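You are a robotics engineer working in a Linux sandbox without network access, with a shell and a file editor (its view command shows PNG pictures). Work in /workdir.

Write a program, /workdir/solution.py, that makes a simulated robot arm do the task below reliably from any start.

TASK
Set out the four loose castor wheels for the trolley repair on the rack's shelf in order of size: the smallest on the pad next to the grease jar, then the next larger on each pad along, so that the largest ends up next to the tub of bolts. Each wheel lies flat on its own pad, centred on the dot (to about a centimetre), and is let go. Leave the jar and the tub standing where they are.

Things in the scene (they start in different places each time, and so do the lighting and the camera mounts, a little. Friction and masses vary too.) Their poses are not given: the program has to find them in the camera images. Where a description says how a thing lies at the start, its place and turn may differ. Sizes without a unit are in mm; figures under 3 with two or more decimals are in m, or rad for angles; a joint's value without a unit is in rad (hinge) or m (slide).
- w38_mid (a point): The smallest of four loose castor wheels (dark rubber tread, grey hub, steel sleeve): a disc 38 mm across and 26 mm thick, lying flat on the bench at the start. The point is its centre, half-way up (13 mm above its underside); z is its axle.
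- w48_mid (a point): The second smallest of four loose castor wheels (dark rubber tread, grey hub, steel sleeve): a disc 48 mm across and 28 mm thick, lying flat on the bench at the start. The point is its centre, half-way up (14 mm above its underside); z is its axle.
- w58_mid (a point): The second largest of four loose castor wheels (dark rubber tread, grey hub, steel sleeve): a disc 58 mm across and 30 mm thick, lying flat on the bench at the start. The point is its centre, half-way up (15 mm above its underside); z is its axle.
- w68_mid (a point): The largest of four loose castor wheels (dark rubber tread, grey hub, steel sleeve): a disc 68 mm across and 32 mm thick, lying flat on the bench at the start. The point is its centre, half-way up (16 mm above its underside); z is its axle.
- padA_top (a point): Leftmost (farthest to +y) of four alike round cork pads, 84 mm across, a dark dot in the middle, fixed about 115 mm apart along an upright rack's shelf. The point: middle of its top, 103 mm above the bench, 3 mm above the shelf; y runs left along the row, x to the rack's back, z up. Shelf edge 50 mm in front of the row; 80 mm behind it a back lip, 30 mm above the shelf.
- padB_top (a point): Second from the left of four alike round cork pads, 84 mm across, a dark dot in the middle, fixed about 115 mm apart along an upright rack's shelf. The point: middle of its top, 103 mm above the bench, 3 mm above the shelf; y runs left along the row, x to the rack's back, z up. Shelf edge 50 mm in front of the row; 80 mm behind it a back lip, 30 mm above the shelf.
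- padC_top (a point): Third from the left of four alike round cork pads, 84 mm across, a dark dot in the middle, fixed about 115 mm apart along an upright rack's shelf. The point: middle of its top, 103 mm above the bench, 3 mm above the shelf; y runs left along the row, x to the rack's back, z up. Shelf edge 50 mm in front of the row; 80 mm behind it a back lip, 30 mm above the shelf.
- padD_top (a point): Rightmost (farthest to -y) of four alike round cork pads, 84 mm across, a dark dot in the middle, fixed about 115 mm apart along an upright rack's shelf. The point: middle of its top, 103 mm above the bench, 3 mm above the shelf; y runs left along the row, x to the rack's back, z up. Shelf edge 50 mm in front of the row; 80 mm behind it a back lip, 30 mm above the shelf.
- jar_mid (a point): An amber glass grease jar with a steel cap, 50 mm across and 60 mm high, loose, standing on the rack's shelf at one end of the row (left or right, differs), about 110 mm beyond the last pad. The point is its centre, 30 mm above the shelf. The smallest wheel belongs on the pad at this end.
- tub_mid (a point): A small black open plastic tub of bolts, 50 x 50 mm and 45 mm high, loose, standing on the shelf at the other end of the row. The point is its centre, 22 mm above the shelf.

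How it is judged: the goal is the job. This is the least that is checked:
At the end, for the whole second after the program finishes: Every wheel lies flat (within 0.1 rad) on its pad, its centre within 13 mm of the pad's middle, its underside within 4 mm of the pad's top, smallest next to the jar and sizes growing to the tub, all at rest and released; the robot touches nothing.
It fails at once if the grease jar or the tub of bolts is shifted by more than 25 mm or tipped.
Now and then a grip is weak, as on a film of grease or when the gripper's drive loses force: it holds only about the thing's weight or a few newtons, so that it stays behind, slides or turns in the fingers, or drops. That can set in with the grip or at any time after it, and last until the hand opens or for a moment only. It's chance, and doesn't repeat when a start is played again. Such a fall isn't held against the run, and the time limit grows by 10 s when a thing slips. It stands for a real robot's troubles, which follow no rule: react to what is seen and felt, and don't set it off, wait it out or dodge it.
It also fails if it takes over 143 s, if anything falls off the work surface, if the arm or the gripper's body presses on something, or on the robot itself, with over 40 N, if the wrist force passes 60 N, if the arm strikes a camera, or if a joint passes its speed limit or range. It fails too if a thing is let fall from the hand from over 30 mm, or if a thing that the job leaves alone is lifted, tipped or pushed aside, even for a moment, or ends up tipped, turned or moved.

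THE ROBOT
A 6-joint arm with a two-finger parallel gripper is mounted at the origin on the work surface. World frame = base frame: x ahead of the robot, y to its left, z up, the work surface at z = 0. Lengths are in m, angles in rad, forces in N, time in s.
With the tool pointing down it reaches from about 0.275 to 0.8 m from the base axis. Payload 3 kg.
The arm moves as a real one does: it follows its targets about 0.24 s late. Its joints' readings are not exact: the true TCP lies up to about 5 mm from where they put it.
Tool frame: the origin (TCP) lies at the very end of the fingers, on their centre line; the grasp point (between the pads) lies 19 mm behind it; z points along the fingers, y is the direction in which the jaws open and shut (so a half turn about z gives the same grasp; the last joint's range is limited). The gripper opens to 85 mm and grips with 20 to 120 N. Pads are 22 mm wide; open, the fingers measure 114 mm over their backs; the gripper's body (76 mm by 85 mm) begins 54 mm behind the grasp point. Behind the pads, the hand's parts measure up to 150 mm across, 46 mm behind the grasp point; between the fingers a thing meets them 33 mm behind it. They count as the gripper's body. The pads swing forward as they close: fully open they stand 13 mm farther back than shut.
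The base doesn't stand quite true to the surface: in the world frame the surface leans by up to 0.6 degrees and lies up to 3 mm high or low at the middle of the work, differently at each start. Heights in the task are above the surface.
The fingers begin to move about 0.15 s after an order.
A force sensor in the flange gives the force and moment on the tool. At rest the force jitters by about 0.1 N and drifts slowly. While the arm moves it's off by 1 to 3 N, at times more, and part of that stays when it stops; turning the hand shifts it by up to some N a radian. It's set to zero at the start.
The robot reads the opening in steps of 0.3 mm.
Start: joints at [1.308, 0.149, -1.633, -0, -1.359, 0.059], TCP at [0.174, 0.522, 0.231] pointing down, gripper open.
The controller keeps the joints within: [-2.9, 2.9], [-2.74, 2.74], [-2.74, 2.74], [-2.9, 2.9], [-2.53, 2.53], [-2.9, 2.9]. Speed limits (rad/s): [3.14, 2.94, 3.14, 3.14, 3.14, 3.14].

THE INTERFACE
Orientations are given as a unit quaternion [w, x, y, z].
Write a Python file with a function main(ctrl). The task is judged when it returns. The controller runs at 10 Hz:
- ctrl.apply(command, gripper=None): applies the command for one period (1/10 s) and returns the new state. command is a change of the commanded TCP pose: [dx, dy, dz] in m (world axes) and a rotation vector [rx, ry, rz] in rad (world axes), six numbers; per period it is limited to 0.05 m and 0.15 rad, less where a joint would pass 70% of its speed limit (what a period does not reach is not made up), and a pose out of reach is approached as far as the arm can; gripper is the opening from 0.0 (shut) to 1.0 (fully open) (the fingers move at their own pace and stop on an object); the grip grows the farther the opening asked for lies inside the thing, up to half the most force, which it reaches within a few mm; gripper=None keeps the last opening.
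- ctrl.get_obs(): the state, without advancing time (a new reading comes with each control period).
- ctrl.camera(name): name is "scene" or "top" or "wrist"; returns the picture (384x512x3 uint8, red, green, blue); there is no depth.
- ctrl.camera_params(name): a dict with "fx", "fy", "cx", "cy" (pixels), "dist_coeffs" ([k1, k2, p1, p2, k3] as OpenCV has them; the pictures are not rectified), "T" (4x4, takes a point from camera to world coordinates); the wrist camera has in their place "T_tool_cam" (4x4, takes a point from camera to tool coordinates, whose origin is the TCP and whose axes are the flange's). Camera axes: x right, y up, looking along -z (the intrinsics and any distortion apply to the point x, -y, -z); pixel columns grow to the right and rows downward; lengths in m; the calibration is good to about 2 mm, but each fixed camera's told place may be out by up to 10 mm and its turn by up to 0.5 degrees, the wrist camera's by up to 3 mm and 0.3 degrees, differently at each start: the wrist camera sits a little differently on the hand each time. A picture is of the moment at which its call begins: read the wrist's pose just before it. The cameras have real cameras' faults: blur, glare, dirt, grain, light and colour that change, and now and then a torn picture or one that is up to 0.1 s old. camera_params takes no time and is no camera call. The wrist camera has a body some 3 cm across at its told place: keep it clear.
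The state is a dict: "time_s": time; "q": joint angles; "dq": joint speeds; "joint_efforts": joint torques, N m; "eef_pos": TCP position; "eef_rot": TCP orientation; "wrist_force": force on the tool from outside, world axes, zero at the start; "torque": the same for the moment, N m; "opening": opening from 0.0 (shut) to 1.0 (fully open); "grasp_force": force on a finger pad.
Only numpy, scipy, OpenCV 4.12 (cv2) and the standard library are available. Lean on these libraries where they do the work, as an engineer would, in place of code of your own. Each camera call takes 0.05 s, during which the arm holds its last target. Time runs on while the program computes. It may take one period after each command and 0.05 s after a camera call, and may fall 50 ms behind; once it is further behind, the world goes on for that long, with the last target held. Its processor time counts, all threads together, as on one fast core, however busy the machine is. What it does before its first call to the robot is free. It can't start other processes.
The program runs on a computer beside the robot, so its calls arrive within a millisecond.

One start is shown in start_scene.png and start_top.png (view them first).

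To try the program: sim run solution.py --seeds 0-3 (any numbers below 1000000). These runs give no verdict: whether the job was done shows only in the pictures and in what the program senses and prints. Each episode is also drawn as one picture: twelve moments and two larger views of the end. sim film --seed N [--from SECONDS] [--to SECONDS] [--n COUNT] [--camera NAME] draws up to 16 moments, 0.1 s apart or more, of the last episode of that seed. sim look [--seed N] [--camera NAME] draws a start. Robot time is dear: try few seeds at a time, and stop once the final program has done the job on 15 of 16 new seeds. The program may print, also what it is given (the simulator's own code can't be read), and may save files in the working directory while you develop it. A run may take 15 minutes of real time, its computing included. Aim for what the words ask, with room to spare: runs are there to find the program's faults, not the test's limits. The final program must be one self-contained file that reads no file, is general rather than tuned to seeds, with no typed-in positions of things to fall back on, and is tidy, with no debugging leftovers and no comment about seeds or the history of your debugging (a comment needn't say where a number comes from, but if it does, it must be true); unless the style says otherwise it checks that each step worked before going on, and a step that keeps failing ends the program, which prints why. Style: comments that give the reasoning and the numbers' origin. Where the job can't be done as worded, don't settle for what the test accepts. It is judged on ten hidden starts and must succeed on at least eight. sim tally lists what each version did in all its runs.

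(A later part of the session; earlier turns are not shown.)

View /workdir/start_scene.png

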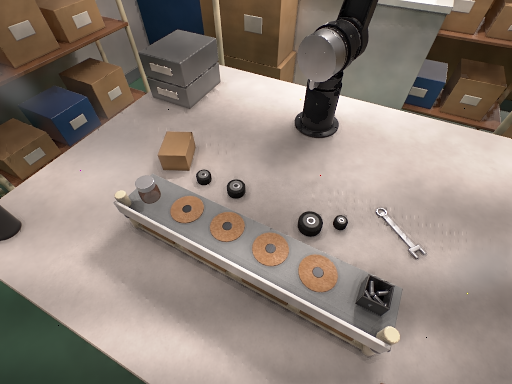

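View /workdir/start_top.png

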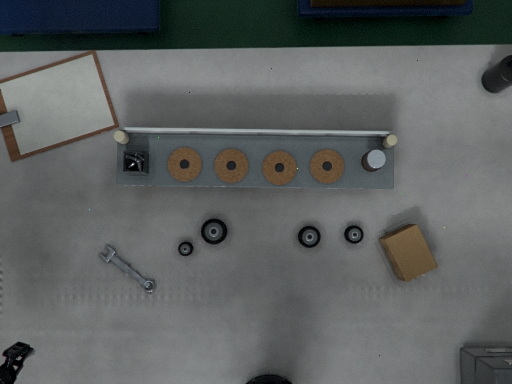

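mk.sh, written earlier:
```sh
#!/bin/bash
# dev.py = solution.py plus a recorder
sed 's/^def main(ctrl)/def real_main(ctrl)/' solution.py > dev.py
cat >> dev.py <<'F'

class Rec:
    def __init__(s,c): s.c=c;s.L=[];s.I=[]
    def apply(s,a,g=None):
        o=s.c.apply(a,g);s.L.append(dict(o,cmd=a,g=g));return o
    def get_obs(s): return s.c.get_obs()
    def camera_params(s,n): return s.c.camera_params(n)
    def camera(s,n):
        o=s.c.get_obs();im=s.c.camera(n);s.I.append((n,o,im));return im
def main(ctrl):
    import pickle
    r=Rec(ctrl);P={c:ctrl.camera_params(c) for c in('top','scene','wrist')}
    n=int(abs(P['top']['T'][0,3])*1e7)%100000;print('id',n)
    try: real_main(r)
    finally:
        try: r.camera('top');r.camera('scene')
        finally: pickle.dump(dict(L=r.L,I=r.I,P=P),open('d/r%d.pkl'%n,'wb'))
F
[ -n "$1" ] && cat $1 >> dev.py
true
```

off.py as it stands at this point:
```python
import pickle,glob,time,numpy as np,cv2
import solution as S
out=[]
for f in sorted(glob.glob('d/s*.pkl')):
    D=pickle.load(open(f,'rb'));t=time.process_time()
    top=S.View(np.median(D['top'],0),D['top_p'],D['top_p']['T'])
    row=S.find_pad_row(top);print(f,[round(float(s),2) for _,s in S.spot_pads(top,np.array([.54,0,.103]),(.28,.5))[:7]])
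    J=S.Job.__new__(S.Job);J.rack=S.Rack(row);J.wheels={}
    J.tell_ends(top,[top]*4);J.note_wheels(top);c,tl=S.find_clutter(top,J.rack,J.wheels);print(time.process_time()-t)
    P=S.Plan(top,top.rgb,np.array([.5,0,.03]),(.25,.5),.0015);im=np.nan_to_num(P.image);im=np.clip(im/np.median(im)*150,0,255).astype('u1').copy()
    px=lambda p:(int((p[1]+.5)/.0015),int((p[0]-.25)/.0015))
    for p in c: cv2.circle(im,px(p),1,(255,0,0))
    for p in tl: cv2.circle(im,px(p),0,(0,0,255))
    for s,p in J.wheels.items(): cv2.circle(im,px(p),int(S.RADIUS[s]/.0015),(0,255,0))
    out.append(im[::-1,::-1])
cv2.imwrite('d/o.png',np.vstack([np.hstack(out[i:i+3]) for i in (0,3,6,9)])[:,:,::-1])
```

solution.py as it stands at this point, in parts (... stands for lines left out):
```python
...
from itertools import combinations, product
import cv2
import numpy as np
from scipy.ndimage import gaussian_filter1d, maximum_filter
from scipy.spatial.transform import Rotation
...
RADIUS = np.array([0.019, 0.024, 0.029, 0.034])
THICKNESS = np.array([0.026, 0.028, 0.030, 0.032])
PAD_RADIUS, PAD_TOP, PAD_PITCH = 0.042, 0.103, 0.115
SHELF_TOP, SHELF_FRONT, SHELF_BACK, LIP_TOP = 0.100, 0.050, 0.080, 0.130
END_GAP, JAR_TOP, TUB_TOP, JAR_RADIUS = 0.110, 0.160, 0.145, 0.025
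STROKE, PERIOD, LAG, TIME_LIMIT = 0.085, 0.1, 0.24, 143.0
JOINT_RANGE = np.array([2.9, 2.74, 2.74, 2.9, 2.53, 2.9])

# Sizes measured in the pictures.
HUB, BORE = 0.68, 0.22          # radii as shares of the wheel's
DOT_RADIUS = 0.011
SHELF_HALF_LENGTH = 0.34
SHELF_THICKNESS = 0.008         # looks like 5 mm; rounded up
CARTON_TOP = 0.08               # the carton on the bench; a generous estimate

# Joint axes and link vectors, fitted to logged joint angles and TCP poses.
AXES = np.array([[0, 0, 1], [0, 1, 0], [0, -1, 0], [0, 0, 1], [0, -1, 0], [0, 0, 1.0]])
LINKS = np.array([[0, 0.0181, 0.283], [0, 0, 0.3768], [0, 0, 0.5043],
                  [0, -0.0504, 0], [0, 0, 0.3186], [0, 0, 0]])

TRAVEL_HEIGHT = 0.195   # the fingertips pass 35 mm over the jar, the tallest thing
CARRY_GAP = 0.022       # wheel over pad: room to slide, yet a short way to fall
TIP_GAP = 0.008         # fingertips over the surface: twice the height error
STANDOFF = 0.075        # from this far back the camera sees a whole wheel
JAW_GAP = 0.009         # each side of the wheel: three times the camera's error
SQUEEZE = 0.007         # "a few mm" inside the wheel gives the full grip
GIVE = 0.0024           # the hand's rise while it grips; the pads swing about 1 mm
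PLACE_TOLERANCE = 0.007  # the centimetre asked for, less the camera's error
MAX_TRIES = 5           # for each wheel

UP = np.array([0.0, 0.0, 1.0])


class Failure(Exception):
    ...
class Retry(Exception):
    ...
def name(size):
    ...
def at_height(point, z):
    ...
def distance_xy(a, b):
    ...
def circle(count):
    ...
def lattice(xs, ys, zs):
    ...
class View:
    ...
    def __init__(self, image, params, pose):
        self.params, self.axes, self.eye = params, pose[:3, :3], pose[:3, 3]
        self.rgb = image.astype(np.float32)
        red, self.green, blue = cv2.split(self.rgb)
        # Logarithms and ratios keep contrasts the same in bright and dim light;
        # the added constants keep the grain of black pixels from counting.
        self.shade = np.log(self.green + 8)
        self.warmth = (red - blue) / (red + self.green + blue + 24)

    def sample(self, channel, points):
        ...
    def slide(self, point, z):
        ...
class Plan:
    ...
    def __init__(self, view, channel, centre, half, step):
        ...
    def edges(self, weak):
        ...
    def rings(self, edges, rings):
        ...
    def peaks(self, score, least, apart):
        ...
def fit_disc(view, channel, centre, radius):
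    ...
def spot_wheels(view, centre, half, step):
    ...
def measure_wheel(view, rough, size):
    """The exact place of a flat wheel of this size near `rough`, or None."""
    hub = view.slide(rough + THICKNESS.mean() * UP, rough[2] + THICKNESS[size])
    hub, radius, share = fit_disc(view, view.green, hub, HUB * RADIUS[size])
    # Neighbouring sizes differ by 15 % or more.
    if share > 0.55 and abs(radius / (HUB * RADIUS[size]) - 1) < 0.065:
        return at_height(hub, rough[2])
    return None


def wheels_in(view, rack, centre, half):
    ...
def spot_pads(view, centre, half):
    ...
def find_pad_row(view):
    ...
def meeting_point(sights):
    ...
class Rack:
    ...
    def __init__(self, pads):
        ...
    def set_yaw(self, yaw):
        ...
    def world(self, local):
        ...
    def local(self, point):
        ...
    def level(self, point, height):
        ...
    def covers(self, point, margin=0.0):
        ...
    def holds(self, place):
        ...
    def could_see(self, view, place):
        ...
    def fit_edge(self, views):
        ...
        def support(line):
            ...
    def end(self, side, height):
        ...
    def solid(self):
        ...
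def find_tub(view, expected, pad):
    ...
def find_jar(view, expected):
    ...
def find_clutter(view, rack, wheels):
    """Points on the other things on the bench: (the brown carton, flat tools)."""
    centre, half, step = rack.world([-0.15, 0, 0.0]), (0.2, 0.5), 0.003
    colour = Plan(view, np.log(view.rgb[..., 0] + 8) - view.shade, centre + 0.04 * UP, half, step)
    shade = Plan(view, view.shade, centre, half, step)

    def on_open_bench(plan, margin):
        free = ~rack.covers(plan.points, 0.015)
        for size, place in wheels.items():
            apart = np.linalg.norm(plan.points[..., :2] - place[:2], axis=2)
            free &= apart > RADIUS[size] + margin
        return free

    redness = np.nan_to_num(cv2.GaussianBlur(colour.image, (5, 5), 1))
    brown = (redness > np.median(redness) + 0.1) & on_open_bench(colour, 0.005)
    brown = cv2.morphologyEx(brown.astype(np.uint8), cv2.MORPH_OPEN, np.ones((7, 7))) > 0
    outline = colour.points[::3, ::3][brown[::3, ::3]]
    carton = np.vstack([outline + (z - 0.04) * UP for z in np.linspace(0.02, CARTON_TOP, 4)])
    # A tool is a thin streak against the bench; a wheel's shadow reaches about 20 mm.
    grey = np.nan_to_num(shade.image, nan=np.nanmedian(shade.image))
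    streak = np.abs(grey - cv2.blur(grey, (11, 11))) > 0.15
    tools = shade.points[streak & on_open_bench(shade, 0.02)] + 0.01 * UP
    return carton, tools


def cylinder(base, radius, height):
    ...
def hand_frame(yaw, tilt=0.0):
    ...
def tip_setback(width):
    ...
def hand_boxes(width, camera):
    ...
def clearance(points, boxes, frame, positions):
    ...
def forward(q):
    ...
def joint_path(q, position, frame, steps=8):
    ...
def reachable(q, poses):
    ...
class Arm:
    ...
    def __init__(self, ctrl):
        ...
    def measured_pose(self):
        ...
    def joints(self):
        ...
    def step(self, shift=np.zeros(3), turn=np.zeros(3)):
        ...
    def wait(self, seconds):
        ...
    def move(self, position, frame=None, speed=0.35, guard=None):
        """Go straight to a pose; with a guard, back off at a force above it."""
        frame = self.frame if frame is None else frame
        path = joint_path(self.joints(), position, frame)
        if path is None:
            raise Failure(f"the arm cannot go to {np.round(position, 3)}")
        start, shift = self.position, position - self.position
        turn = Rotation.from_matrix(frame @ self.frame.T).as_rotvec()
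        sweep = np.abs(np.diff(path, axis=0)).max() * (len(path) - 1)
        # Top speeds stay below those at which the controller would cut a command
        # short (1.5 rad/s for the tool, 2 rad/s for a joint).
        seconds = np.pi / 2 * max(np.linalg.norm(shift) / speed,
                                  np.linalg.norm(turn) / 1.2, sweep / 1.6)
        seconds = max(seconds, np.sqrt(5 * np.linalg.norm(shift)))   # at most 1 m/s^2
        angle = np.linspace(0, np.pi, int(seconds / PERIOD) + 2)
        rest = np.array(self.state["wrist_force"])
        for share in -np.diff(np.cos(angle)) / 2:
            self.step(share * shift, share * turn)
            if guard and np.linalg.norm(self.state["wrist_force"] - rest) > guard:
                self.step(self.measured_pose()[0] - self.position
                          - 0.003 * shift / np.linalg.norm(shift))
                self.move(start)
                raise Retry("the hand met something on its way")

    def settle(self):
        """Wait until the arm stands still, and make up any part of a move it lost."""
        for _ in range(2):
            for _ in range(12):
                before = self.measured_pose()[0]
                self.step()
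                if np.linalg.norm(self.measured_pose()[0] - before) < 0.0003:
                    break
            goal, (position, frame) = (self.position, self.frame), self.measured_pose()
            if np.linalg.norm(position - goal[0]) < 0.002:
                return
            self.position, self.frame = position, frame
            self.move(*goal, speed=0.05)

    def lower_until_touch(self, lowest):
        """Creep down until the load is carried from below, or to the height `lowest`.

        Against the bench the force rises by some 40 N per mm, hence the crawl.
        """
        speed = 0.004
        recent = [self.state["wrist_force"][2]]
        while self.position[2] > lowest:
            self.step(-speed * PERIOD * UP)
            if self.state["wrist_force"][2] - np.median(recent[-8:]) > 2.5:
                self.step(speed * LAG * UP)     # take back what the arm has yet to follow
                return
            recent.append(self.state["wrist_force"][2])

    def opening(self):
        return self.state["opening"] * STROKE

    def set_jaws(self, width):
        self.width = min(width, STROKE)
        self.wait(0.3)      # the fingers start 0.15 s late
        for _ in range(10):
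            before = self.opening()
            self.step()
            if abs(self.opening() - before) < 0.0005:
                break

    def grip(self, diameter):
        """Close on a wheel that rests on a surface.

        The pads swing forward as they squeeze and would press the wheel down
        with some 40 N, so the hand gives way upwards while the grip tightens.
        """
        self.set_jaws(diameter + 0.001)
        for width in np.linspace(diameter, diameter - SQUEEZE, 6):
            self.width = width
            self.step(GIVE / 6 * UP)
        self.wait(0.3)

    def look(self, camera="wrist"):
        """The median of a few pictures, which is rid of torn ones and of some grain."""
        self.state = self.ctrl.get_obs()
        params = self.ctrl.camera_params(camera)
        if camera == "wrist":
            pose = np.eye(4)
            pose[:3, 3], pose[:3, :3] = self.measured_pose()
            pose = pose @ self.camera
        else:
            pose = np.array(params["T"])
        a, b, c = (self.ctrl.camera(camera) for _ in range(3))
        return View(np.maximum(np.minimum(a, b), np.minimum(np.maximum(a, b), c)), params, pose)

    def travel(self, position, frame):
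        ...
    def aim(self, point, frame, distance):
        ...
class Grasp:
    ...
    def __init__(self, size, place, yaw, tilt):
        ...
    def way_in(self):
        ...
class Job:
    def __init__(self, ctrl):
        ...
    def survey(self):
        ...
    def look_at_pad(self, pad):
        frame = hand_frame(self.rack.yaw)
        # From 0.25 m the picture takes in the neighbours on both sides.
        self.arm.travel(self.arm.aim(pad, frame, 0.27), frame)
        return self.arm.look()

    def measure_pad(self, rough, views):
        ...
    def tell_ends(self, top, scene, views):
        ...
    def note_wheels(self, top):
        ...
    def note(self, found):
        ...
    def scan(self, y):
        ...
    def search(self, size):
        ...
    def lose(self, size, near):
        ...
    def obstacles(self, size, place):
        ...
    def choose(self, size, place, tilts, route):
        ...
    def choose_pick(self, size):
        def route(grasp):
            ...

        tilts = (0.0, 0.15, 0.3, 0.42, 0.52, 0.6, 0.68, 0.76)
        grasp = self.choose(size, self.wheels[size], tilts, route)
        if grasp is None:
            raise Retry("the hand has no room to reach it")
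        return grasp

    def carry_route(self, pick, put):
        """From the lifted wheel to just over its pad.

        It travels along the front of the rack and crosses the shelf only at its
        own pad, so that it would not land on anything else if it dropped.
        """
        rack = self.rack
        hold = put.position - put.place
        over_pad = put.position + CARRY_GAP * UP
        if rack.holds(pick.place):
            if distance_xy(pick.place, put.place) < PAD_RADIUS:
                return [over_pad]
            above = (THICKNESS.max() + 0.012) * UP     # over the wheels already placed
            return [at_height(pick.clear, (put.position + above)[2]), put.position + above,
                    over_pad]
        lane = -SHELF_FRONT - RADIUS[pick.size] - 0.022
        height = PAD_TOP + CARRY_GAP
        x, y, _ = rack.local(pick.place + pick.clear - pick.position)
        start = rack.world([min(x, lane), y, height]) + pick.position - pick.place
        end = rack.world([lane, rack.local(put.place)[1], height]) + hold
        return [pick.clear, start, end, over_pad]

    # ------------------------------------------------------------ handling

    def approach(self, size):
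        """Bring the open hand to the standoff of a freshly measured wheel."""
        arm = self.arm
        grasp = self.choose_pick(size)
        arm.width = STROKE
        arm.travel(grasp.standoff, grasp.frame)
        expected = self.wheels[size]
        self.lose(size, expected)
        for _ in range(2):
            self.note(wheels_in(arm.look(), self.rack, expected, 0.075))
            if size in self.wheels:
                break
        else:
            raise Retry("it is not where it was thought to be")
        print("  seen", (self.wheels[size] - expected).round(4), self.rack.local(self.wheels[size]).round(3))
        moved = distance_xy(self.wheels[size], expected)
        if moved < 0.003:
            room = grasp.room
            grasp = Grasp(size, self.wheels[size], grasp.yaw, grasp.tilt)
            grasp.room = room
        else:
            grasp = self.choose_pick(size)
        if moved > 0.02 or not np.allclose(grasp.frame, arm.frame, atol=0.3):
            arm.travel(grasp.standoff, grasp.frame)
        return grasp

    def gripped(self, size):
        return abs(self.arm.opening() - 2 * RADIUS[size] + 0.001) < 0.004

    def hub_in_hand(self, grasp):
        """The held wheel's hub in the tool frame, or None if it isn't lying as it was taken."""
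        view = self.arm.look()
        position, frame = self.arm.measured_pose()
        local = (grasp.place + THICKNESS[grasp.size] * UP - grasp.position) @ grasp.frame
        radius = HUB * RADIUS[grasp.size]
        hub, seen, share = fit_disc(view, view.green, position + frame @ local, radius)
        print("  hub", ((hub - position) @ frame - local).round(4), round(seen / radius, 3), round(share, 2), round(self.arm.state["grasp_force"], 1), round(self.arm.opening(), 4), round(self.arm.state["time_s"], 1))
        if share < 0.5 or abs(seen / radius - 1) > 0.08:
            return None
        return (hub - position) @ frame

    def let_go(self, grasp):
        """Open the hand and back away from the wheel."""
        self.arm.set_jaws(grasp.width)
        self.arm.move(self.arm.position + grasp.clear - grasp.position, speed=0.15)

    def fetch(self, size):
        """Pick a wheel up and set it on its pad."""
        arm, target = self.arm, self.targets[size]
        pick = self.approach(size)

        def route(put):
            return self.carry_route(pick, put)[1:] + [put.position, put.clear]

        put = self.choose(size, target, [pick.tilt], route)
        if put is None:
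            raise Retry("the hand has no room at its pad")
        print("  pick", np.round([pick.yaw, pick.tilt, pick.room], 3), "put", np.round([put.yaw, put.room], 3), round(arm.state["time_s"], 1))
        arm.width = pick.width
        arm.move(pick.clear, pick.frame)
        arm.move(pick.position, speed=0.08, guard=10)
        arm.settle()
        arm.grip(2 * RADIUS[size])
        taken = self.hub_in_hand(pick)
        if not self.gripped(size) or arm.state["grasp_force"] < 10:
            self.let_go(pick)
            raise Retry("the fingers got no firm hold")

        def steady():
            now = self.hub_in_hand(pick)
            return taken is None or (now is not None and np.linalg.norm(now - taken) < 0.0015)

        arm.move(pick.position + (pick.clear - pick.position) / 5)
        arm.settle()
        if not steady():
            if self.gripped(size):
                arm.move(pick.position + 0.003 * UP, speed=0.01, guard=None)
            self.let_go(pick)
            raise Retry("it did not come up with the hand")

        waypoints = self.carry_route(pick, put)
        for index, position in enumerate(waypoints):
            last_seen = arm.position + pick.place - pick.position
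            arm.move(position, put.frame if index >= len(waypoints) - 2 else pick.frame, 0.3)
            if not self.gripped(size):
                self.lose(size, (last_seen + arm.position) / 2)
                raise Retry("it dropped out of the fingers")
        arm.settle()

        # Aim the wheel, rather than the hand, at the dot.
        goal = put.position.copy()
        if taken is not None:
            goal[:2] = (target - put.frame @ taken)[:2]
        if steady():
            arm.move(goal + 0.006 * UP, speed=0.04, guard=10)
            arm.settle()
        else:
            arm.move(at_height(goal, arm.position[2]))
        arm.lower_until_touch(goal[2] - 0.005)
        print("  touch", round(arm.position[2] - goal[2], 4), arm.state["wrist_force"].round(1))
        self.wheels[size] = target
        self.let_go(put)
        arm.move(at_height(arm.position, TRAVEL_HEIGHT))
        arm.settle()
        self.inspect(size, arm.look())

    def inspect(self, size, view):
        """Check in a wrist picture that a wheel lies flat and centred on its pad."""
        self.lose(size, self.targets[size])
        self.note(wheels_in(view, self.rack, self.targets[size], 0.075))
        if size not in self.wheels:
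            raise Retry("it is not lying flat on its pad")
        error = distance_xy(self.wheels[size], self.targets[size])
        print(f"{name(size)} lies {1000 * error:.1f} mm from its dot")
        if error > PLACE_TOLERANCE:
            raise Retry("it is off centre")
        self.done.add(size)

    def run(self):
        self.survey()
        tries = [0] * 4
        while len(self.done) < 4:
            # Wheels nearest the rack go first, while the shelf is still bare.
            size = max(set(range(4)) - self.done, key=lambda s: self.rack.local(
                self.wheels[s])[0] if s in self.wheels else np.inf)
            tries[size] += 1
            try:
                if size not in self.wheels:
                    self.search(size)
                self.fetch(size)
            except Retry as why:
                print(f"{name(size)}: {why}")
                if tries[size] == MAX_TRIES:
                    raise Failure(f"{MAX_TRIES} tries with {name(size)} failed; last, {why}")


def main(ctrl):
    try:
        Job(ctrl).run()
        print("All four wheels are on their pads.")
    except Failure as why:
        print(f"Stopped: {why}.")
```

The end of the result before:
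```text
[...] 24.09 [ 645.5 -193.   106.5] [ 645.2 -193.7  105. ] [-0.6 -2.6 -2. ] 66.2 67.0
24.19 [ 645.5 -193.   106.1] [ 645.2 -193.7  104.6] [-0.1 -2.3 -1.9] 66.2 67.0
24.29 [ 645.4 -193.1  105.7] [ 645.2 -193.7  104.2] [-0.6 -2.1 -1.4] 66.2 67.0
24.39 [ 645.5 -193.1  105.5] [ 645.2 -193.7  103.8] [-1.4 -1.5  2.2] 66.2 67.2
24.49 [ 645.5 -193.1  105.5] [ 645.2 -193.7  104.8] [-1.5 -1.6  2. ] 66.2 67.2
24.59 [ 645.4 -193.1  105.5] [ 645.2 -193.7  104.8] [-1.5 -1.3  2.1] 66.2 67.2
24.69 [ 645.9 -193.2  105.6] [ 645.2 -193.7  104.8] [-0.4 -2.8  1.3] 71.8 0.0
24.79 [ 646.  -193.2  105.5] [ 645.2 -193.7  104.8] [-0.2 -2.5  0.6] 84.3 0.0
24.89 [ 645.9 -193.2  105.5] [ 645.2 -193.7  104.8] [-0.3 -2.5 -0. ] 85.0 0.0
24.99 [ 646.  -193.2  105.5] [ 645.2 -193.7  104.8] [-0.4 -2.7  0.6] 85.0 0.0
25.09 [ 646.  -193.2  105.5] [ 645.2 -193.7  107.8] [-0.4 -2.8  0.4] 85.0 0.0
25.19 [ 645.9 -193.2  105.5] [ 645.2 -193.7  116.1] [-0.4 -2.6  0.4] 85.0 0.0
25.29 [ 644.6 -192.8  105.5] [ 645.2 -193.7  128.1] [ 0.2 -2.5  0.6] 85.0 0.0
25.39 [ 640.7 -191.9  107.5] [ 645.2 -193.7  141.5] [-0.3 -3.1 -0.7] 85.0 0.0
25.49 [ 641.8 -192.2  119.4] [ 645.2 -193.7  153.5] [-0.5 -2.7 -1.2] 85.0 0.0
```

```bash
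cd /workdir; cat > rp.py <<'E'
import pickle,numpy as np,io,contextlib
import solution as S
class Replay:
    def __init__(s,n): s.D=pickle.load(open(f'd/r{n}.pkl','rb'));s.i=0;s.k=0
    def apply(s,a,g=None): s.i+=1;return s.D['L'][s.i-1]
    def get_obs(s): return s.D['I'][s.k][1]
    def camera(s,n): s.k+=1;return s.D['I'][s.k-1][2]
    def camera_params(s,n): return s.D['P'][n]
calls=[];f=S.fit_disc
def g(v,ch,c,r):
    if r<.03: calls.append((v,np.array(c),r))
    return f(v,ch,c,r)
S.fit_disc=g
for n in (14857,42210,86220,17243):
    with contextlib.redirect_stdout(io.StringIO()): S.main(Replay(n))
pickle.dump(calls,open('d/calls.pkl','wb'))
for name,fn in (('lin',lambda v:v.green),('sqrt',lambda v:np.sqrt(v.green+2)),('log8',lambda v:v.shade),('log20',lambda v:np.log(v.green+20)),('logsum',lambda v:np.log(v.rgb.mean(2)+10))):
    A=np.array([(lambda o:(o[1]-r,o[2],r))(f(v,fn(v),c,r)) for v,c,r in calls])
    print(name,len(A),'dr mm',np.percentile(A[:,0]*1e3,[0,5,50,95,100]).round(2),'ratio',np.percentile(1+A[:,0]/A[:,2],[0,5,50,95,100]).round(3),'share',np.percentile(A[:,1],[0,3,10,50]).round(2))
E
python3 rp.py
```

```text
lin 86 dr mm [-1.64 -0.65  0.2   0.5   0.91] ratio [0.873 0.964 1.012 1.03  1.07 ] share [0.38 0.57 0.74 0.98]
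sqrt 86 dr mm [-1.54 -0.11  0.4   0.7   1.26] ratio [0.881 0.993 1.023 1.043 1.098] share [0.39 0.56 0.85 1.  ]
log8 86 dr mm [-0.43  0.14  0.51  0.81  2.83] ratio [0.967 1.007 1.03  1.05  1.219] share [0.42 0.53 0.8  1.  ]
log20 86 dr mm [-0.46  0.09  0.47  0.73  1.41] ratio [0.965 1.005 1.027 1.046 1.09 ] share [0.36 0.52 0.86 1.  ]
logsum 86 dr mm [-0.44  0.14  0.5   0.79  1.26] ratio [0.966 1.007 1.029 1.049 1.098] share [0.38 0.49 0.85 1.  ]
```

```bash
cd /workdir; python3 - <<'E'
exec(open('ed.py').read())
rep("HUB, BORE = 0.68, 0.22          # radii as shares of the wheel's\n","HUB, BORE = 0.68, 0.22          # radii as shares of the wheel's\nHUB_RIM = HUB * RADIUS + 0.0005  # blur spreads the light hub a little over the tread\n")
rep("red, self.green, blue = cv2","red, green, blue = cv2")
rep("np.log(self.green + 8)","np.log(green + 16)")
rep("(red + self.green + blue + 24)","(red + green + blue + 24)\n        self.redness = np.log(red + 16) - self.shade")
rep("np.log(view.rgb[..., 0] + 8) - view.shade","view.redness")
rep("fit_disc(view, view.green, hub, HUB * RADIUS[size])","fit_disc(view, view.shade, hub, HUB_RIM[size])")
rep("share > 0.55 and abs(radius / (HUB * RADIUS[size]) - 1) < 0.065","share > 0.5 and abs(radius / HUB_RIM[size] - 1) < 0.07")
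rep("GIVE = 0.0024           # the hand's rise while it grips; the pads swing about 1 mm\n","PINCH = 0.0014          # this far inside gives about 25 N, ample for a wheel's weight\n")
between("    def grip(self","    def look(self","")
rep('''        """Go straight to a pose; with a guard, back off at a force above it."""''','''        """Go straight to a pose; False if a force above `guard` stopped the move."""''')
between("                self.step(self.measured_pose()[0] - self.position","    def settle",'''                # Take back what the arm has yet to follow, and a little more.
                self.step(self.measured_pose()[0] - self.position
                          - 0.004 * shift / np.linalg.norm(shift))
                return False
        return True

''')
rep('''        while self.position[2] > lowest:''','''        while self.position[2] > lowest and not self.empty():''')
rep('''    def set_jaws(''','''    def empty(self):
        """Whether the fingers have closed as far as they were told, on nothing."""
        return self.state["grasp_force"] < 2 and self.opening() < self.width + 0.001

    def set_jaws(''')
rep("from 0.25 m the".capitalize().replace("from","From") if False else "From 0.25 m the","From 0.27 m the")
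between("    def approach(self","def main(ctrl)",'''    def approach(self, size):
        """Bring the open hand near a wheel, measure it from there and plan the grasp."""
        arm = self.arm
        grasp = self.choose_pick(size)
        arm.width = STROKE
        arm.travel(grasp.standoff, grasp.frame)
        expected = self.wheels[size]
        if not self.confirm(size, expected):
            raise Retry("it is not where it was thought to be")
        print("  seen", (self.wheels[size] - expected).round(4), self.rack.local(self.wheels[size]).round(3))
        grasp = self.choose_pick(size)
        if (distance_xy(self.wheels[size], expected) > 0.01
                or not np.allclose(grasp.frame, arm.frame, atol=0.2)):
            arm.travel(grasp.standoff, grasp.frame)
        return grasp

    def confirm(self, size, expected):
        """Measure a wheel afresh from where the hand is; False if it isn't near `expected`."""
        self.lose(size, expected)
        for _ in range(2):
            self.note(wheels_in(self.arm.look(), self.rack, expected, 0.075))
            if size in self.wheels:
                return True
        return False

    def hub_in_hand(self, grasp):
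        """The held wheel's hub in the tool frame; None if it is not where the grasp put it."""
        view = self.arm.look()
        position, frame = self.arm.measured_pose()
        local = (grasp.place + THICKNESS[grasp.size] * UP - grasp.position) @ grasp.frame
        hub, radius, share = fit_disc(view, view.shade, position + frame @ local,
                                      HUB_RIM[grasp.size])
        print("  hub", ((hub - position) @ frame - local).round(4), round(radius / HUB_RIM[grasp.size], 3), round(share, 2), round(self.arm.state["grasp_force"], 1), round(self.arm.opening(), 4), round(self.arm.state["time_s"], 1))
        if share < 0.45 or abs(radius / HUB_RIM[grasp.size] - 1) > 0.09:
            return None
        return (hub - position) @ frame

    def has_slipped(self, grasp, hub):
        """Whether the hub has left the place in the hand where it was seen at first.

        The camera looks on from the side, so a slide of 3 mm moves it by about 1.5 mm.
        """
        now = self.hub_in_hand(grasp)
        return now is None or hub is None or np.linalg.norm(now - hub) > 0.0015

    def let_go(self, grasp):
        """Open the hand and back away from the wheel."""
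        self.arm.set_jaws(grasp.width)
        self.arm.move(self.arm.position + grasp.clear - grasp.position, speed=0.15)

    def take(self, grasp):
        """Grip a wheel and lift it a little.  Returns its hub in the tool frame, if seen."""
        arm, diameter = self.arm, 2 * RADIUS[grasp.size]
        arm.width = grasp.width
        arm.move(grasp.clear, grasp.frame)
        if not arm.move(grasp.position, speed=0.08, guard=10):
            arm.move(grasp.clear)
            raise Retry("the hand met something on its way in")
        arm.settle()
        # The pads swing forward as they squeeze, and a full grip would press the
        # wheel down with 40 N; so it is pinched first and squeezed once it is up.
        arm.set_jaws(diameter - PINCH)
        if abs(arm.opening() - diameter) > 0.004:
            self.let_go(grasp)
            raise Retry("the fingers did not close to its width")
        hub = self.hub_in_hand(grasp)
        arm.move(grasp.position + (grasp.clear - grasp.position) / 5)
        arm.set_jaws(diameter - SQUEEZE)
        arm.settle()
        # A sound grip reads about 60 N.
        if arm.state["grasp_force"] < 35 or (hub is not None and self.has_slipped(grasp, hub)):
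            arm.lower_until_touch(grasp.position[2])
            self.let_go(grasp)
            raise Retry("the grip did not hold")
        return hub

    def carry(self, pick, put):
        arm = self.arm
        waypoints = self.carry_route(pick, put)
        for index, position in enumerate(waypoints):
            before = arm.position
            arm.move(position, put.frame if index >= len(waypoints) - 2 else pick.frame, 0.3)
            if arm.empty():
                self.lose(pick.size, (before + position) / 2)
                raise Retry("it dropped out of the fingers")
        arm.settle()

    def set_down(self, pick, put, hub):
        """Lower the wheel until its pad carries it, and leave it there."""
        arm, goal = self.arm, put.position.copy()
        if hub is not None:     # aim the wheel, rather than the hand, at the dot
            goal[:2] = (put.place - put.frame @ hub)[:2]
        if self.has_slipped(pick, hub):     # it may hang low, so creep all the way
            arm.move(at_height(goal, arm.position[2]))
        else:
            arm.move(goal + 0.006 * UP, speed=0.025, guard=5)
        arm.settle()
        arm.lower_until_touch(goal[2] - 0.005)
        print("  touch", round(arm.position[2] - goal[2], 4), arm.state["wrist_force"].round(1))
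        self.let_go(put)
        arm.move(at_height(arm.position, max(arm.position[2] + 0.015, TRAVEL_HEIGHT)))
        arm.settle()

    def error(self, size):
        return np.linalg.norm(self.wheels[size] - self.targets[size])

    def fetch(self, size):
        """Bring a wheel from wherever it lies to its pad, and see that it lies well."""
        if size not in self.wheels:
            self.search(size)
        pick = self.approach(size)
        if self.error(size) > PLACE_TOLERANCE:
            put = self.choose_put(pick)
            print("  pick", np.round([pick.yaw, pick.tilt, pick.room], 3), "put", np.round([put.yaw, put.room], 3), round(self.arm.state["time_s"], 1))
            hub = self.take(pick)
            self.carry(pick, put)
            self.set_down(pick, put, hub)
            if not self.confirm(size, self.targets[size]):
                raise Retry("it is not lying flat on its pad")
            if self.error(size) > PLACE_TOLERANCE:
                raise Retry(f"it lies {1000 * self.error(size):.0f} mm off centre")
        self.done.add(size)

    def review(self):
        """Look the row over, two pads at a time, in case a wheel has been knocked since."""
        arm, frame = self.arm, hand_frame(self.rack.yaw)
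        pairs = sorted([[0, 1], [2, 3]], key=lambda p: distance_xy(self.targets[p[0]], arm.position))
        for pair in pairs:
            arm.travel(arm.aim(self.targets[pair].mean(0), frame, 0.27), frame)
            for size in pair:
                if self.confirm(size, self.targets[size]) and self.error(size) <= PLACE_TOLERANCE:
                    self.done.add(size)

    def run(self):
        self.survey()
        tries = [0] * 4

        def urgency(size):
            # Missing wheels first, as the hand might run into them; then those
            # nearest the rack, while the shelf is still bare.
            return self.rack.local(self.wheels[size])[0] if size in self.wheels else np.inf

        while len(self.done) < 4:
            size = max(set(range(4)) - self.done, key=urgency)
            if tries[size] == MAX_TRIES:
                raise Failure(f"{MAX_TRIES} tries with {name(size)} have failed")
            tries[size] += 1
            try:
                self.fetch(size)
            except Retry as why:
                print(f"Trouble with {name(size)}: {why}.")
            if len(self.done) == 4 and self.arm.state["time_s"] < TIME_LIMIT - 10:
                self.review()


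''')
rep('''    def carry_route(''','''    def choose_put(self, pick):
        """The wheel stays flat only if the hand keeps its lean; its turn is free."""
        def route(put):
            return self.carry_route(pick, put)[1:] + [put.position, put.clear]

        put = self.choose(pick.size, self.targets[pick.size], [pick.tilt], route)
        if put is None:
            raise Retry("the hand has no room at its pad")
        return put

    def carry_route(''')
between("def main(ctrl)","    except Failure",'''def main(ctrl):
    job = Job(ctrl)
    try:
        job.run()
        errors = ", ".join(f"{1000 * job.error(size):.1f}" for size in range(4))
        print(f"Done: smallest to largest, the wheels lie {errors} mm from their dots.")
''')
save()
E
sed -i 's/J.tell_ends(top,\[top\]\*4)/J.tell_ends(top,top,[top]*4)/' off.py; python3 off.py | grep -e top
./mk.sh; sim run dev.py --seeds 8-11,0,1 2>&1 | head -150
```

```text
top [0.9, 0.89, 0.88, 0.86, 0.33, 0.32, 0.45]
top [0.89, 0.88, 0.86, 0.85, 0.36, 0.35, 0.43]
top [0.89, 0.88, 0.88, 0.86, 0.34, 0.34, 0.3]
top [0.83, 0.82, 0.78, 0.77, 0.35, 0.3, 0.37]
top [0.89, 0.88, 0.87, 0.86, 0.39, 0.45, 0.39]
top [0.88, 0.87, 0.86, 0.77, 0.36, 0.31, 0.39]
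top [0.9, 0.89, 0.89, 0.87, 0.41, 0.35, 0.3]
top [0.89, 0.79, 0.67, 0.59, 0.39, 0.36, 0.37]
top [0.89, 0.89, 0.88, 0.86, 0.35, 0.33, 0.41]
top [0.87, 0.87, 0.87, 0.8, 0.35, 0.33, 0.46]
top [0.89, 0.89, 0.87, 0.57, 0.36, 0.34, 0.37]
top [0.89, 0.89, 0.88, 0.88, 0.36, 0.34, 0.46]
seed 8: ran (89.56 s, 0.26 s of it while the program computed)
  peaks (forces smoothed over 0.04 s; joint_speed as a share of its limit): {'wrist_N': 18.03, 'joint_speed': 0.24}
  printed:
    id 4140
    ends [0.44 0.23 0.48 2.33 2.31 2.98]
    top [0.9, 0.88, 0.87, 0.86, 0.4, 0.46, 0.4]
      seen [-0.0018 -0.0014  0.    ] [-0.129 -0.151  0.   ]
      pick [-0.136  0.     0.014] put [-0.485  0.014] 11.0
      hub [ 0.0002 -0.0005  0.    ] 0.997 0.92 24.3 0.067 13.4
      hub [ 0.0005 -0.0006  0.    ] 0.991 0.92 67.8 0.0662 15.3
      hub [ 0.0006 -0.0006 -0.    ] 0.993 0.93 68.0 0.0662 18.6
      touch 0.001 [-1.8  7.8  3.5]
      seen [-0.0015 -0.0016  0.    ] [-0.15   0.024 -0.   ]
      pick [-0.311  0.     0.014] put [0.562 0.014] 26.8
      hub [-0.0006 -0.0003  0.    ] 1.016 0.99 22.0 0.0371 29.2
      hub [-0.0004 -0.0003 -0.    ] 1.012 0.99 59.9 0.036 31.1
      hub [-0.0007 -0.0003 -0.    ] 1.008 0.99 60.0 0.036 35.0
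      touch 0.0006 [-2.9  2.6  4.5]
      seen [-0.002  -0.0016  0.    ] [-0.156  0.186 -0.   ]
      pick [0.038 0.    0.014] put [0.038 0.014] 43.2
      hub [-0.0008 -0.     -0.    ] 1.023 0.93 24.5 0.0571 45.6
      hub [-0.0005 -0.0001 -0.    ] 1.019 0.9 64.2 0.0563 47.5
      hub [-0.0006 -0.0001 -0.    ] 1.019 0.94 64.3 0.0563 51.6
      touch -0.001 [-3.1  5.6  6.1]
      seen [-0.0023 -0.0024  0.    ] [-0.159 -0.064 -0.   ]
      pick [0.213 0.    0.014] put [0.038 0.014] 60.1
      hub [-0.0004 -0.0004  0.    ] 1.007 0.9 22.8 0.047 62.6
    Trouble with the 48 mm wheel: the grip did not hold.
      seen [-0.0001 -0.0002  0.    ] [-0.159 -0.064 -0.   ]
      pick [0.213 0.    0.014] put [0.038 0.014] 71.2
      hub [-0.0002 -0.0004 -0.    ] 1.007 0.92 22.8 0.047 73.7
      hub [ 0.     -0.0004 -0.    ] 1.004 0.92 61.5 0.0462 75.7
      hub [ 0.     -0.0003 -0.    ] 1.005 0.9 61.6 0.0462 79.2
      touch 0.0006 [-3.3  5.1  4.7]
    Done: smallest to largest, the wheels lie 2.0, 1.3, 1.6, 1.5 mm from their dots.
seed 9: ran (91.2 s, 0.3 s of it while the program computed)
  peaks (forces smoothed over 0.04 s; joint_speed as a share of its limit): {'wrist_N': 16.06, 'joint_speed': 0.38}
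  printed:
    id 57086
    ends [2.76 2.32 1.37 0.48 0.57 0.51]
    top [0.88, 0.87, 0.87, 0.83, 0.36, 0.45, 0.36]
      seen [-0.0027  0.0027 -0.    ] [-0.187  0.212 -0.   ]
      pick [0.043 0.    0.014] put [-0.481  0.014] 12.1
      hub [-0.0011  0.0023 -0.    ] 1.017 0.99 22.5 0.0371 14.5
      hub [-0.0008  0.0022  0.    ] 1.017 0.94 59.9 0.036 15.6
      hub [-0.0011  0.0021 -0.    ] 1.004 0.89 60.0 0.036 20.3
      touch -0.0034 [-4.1 -1.2  4. ]
      seen [-0.0017  0.0002 -0.    ] [-0.196 -0.131  0.   ]
      pick [0.217 0.    0.014] put [0.566 0.014] 29.7
      hub [-0.0003  0.0018  0.    ] 1.005 1.0 24.8 0.067 32.2
      hub [-0.0001  0.0017 -0.    ] 1.001 1.0 67.7 0.0662 33.2
      hub [-0.      0.0017 -0.    ] 1.0 1.0 68.0 0.0662 37.7
      touch 0.0014 [-2.1 -2.   2.7]
      seen [-0.0026  0.002  -0.    ] [-0.199  0.087 -0.   ]
      pick [0.043 0.    0.014] put [0.043 0.014] 45.8
      hub [-0.0009  0.0021 -0.    ] 1.013 1.0 23.3 0.0472 48.2
      hub [-0.0007  0.002   0.    ] 1.012 0.99 61.4 0.0462 49.3
      hub [-0.0007  0.0019 -0.    ] 1.01 1.0 61.6 0.0462 53.0
      touch -0.001 [-3.2 -1.2  3.5]
    Trouble with the 58 mm wheel: it is not where it was thought to be.
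    top [0.87, 0.36, 0.44, 0.36, 0.34, 0.34]
      seen [-0.0015  0.0002 -0.    ] [-0.222 -0.226  0.   ]
      pick [0.043 0.    0.014] put [0.043 0.014] 72.2
      hub [-0.0003  0.0017  0.    ] 0.999 1.0 23.6 0.0571 74.7
      hub [-0.0001  0.0016  0.    ] 0.994 1.0 64.1 0.0561 76.5
      hub [-0.0001  0.0016 -0.    ] 0.994 1.0 64.1 0.0561 81.0
      touch 0.0014 [-3.5 -2.6  2.7]
    Done: smallest to largest, the wheels lie 3.4, 2.1, 0.9, 1.2 mm from their dots.
seed 10: ran (84.49 s, 0.19 s of it while the program computed)
  peaks (forces smoothed over 0.04 s; joint_speed as a share of its limit): {'wrist_N': 17.47, 'joint_speed': 0.23}
  printed:
    id 564
    ends [2.73 2.28 3.03 0.43 0.7  0.65]
    top [0.89, 0.88, 0.88, 0.88, 0.35, 0.33, 0.31]
      seen [-0.0027 -0.0009 -0.    ] [-0.14  -0.215  0.   ]
      pick [-0.063  0.     0.014] put [-0.063  0.014] 11.1
      hub [-0.0002 -0.0011 -0.    ] 1.022 1.0 24.2 0.0472 13.5
      hub [-0.     -0.0012  0.    ] 1.022 1.0 61.5 0.0462 14.6
      hub [ 0.0025 -0.002   0.    ] 0.985 1.0 63.5 0.0459 18.2
      touch 0.0038 [-0.8  1.2  5.3]
      seen [-0.0034 -0.     -0.    ] [-0.15  -0.101  0.   ]
      pick [-0.063  0.     0.014] put [-0.063  0.014] 29.4
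      hub [-0.0005 -0.0009 -0.    ] 1.028 0.96 26.8 0.067 32.4
      hub [-0.0003 -0.001  -0.    ] 1.023 0.96 68.9 0.0662 34.2
      hub [-0.0002 -0.001   0.    ] 1.022 0.93 69.1 0.0662 39.2
      touch -0.0018 [0.3 0.5 2.7]
      seen [-0.0019  0.0006  0.    ] [-0.149  0.097  0.   ]
      pick [-0.063  0.     0.014] put [-0.586  0.013] 48.0
      hub [-0.0009 -0.0012 -0.    ] 1.017 1.0 22.8 0.0371 50.4
      hub [-0.0007 -0.0013  0.    ] 1.012 1.0 60.0 0.036 52.3
      hub [-0.001  -0.0012 -0.    ] 1.005 1.0 60.0 0.036 56.5
      touch 0.0006 [1.6 1.6 4.4]
      seen [-0.0016 -0.0003 -0.    ] [-0.215  0.175  0.   ]
      pick [-0.063  0.     0.014] put [-0.063  0.014] 65.7
      hub [-0.0005 -0.0012 -0.    ] 1.018 1.0 25.1 0.0571 68.2
      hub [-0.0002 -0.0013  0.    ] 1.015 1.0 64.3 0.0563 70.1
      hub [-0.0004 -0.0014 -0.    ] 1.013 1.0 64.4 0.0563 73.8
      touch -0.0002 [-0.1  1.   4.2]
    Done: smallest to largest, the wheels lie 2.0, 1.4, 1.4, 2.2 mm from their dots.
seed 11: ran (95.29 s, 0.19 s of it while the program computed)
  peaks (forces smoothed over 0.04 s; joint_speed as a share of its limit): {'wrist_N': 19.95, 'joint_speed': 0.21}
  printed:
    id 37205
    ends [1.3  2.12 2.73 0.07 0.53 0.42]
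    top [0.83, 0.82, 0.78, 0.77, 0.34, 0.3, 0.37]
      seen [ 0.0014  0.0035 -0.    ] [-0.139  0.267 -0.   ]
      pick [-0.082  0.     0.014] put [-0.082  0.014] 12.4
      hub [-0.0002  0.0018 -0.    ] 1.01 1.0 24.0 0.0472 14.8
    Trouble with the 48 mm wheel: the grip did not hold.
      seen [-0.0003 -0.0018  0.    ] [-0.139  0.266 -0.   ]
      pick [-0.082  0.     0.014] put [-0.082  0.014] 22.7
      hub [-0.0002  0.0018 -0.    ] 1.01 1.0 24.0 0.0472 25.1
      hub [0.     0.0018 0.    ] 1.009 1.0 61.5 0.0462 26.2
      hub [-0.0003  0.0019  0.    ] 1.004 1.0 14.1 0.0472 30.5
      touch -0.0034 [-1.9  1.8  7.6]
      seen [-0.0013  0.0006 -0.    ] [-0.141 -0.046 -0.   ]
      pick [-0.082  0.     0.014] put [-0.78   0.013] 39.9
      hub [0.0004 0.0015 0.    ] 0.983 0.94 21.9 0.0371 42.5
      hub [0.0005 0.0015 0.    ] 0.979 0.93 59.9 0.036 44.3
      hub [0.0008 0.0014 0.    ] 0.985 0.99 60.0 0.036 48.0
      touch 0.0014 [-2.2  2.7  4.6]
      seen [ 0.0006  0.0017 -0.    ] [-0.182  0.051  0.   ]
      pick [-0.082  0.     0.014] put [-0.082  0.014] 56.3
      hub [-0.0002  0.0016 -0.    ] 1.009 1.0 24.6 0.0571 58.8
      hub [ 0.0001  0.0016 -0.    ] 1.005 1.0 64.3 0.0563 60.7
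      hub [-0.0001  0.0016  0.    ] 1.001 1.0 64.4 0.0563 64.1
      touch 0.001 [-2.6  1.1  4.4]
      seen [-0.0022  0.002  -0.    ] [-0.208 -0.255  0.   ]
      pick [-0.082  0.     0.014] put [0.267 0.014] 73.6
      hub [0.0012 0.0011 0.    ] 0.993 1.0 24.7 0.067 76.1
      hub [0.0014 0.0011 0.    ] 0.988 1.0 50.2 0.0665 77.9
      hub [0.0011 0.0012 0.    ] 0.982 1.0 50.2 0.0665 83.2
      touch 0.0022 [-2.1  1.3  5. ]
    Done: smallest to largest, the wheels lie 4.1, 1.4, 0.5, 2.7 mm from their dots.
seed 0: ran (81.13 s, 0.23 s of it while the program computed)
  peaks (forces smoothed over 0.04 s; joint_speed as a share of its limit): {'wrist_N': 17.77, 'joint_speed': 0.47}
  printed:
    id 46281
    ends [0.34 0.23 0.25 2.49 2.24 2.51]
    top [0.89, 0.79, 0.68, 0.59, 0.39, 0.36, 0.37]
      seen [ 0.0021 -0.0003  0.    ] [-0.057 -0.097  0.   ]
      pick [0.09  0.76  0.014] put [-0.259  0.014] 11.2
      hub [0.0003 0.0014 0.0003] 0.993 1.0 18.3 0.0569 14.5
      hub [0.0005 0.0013 0.0004] 0.99 1.0 65.6 0.0553 15.5
      hub [0.0004 0.0014 0.0004] 0.992 1.0 65.8 0.0553 20.9
      touch 0.0006 [ 1.6 -6.3  9.4]
      seen [-0.0011  0.0016  0.    ] [-0.104 -0.006 -0.   ]
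      pick [-0.259  0.15   0.014] put [0.614 0.014] 29.7
      hub [0.0004 0.0017 0.0001] 0.993 1.0 20.6 0.0371 32.3
      hub [0.0005 0.0016 0.0001] 0.99 1.0 59.9 0.0358 33.4
```

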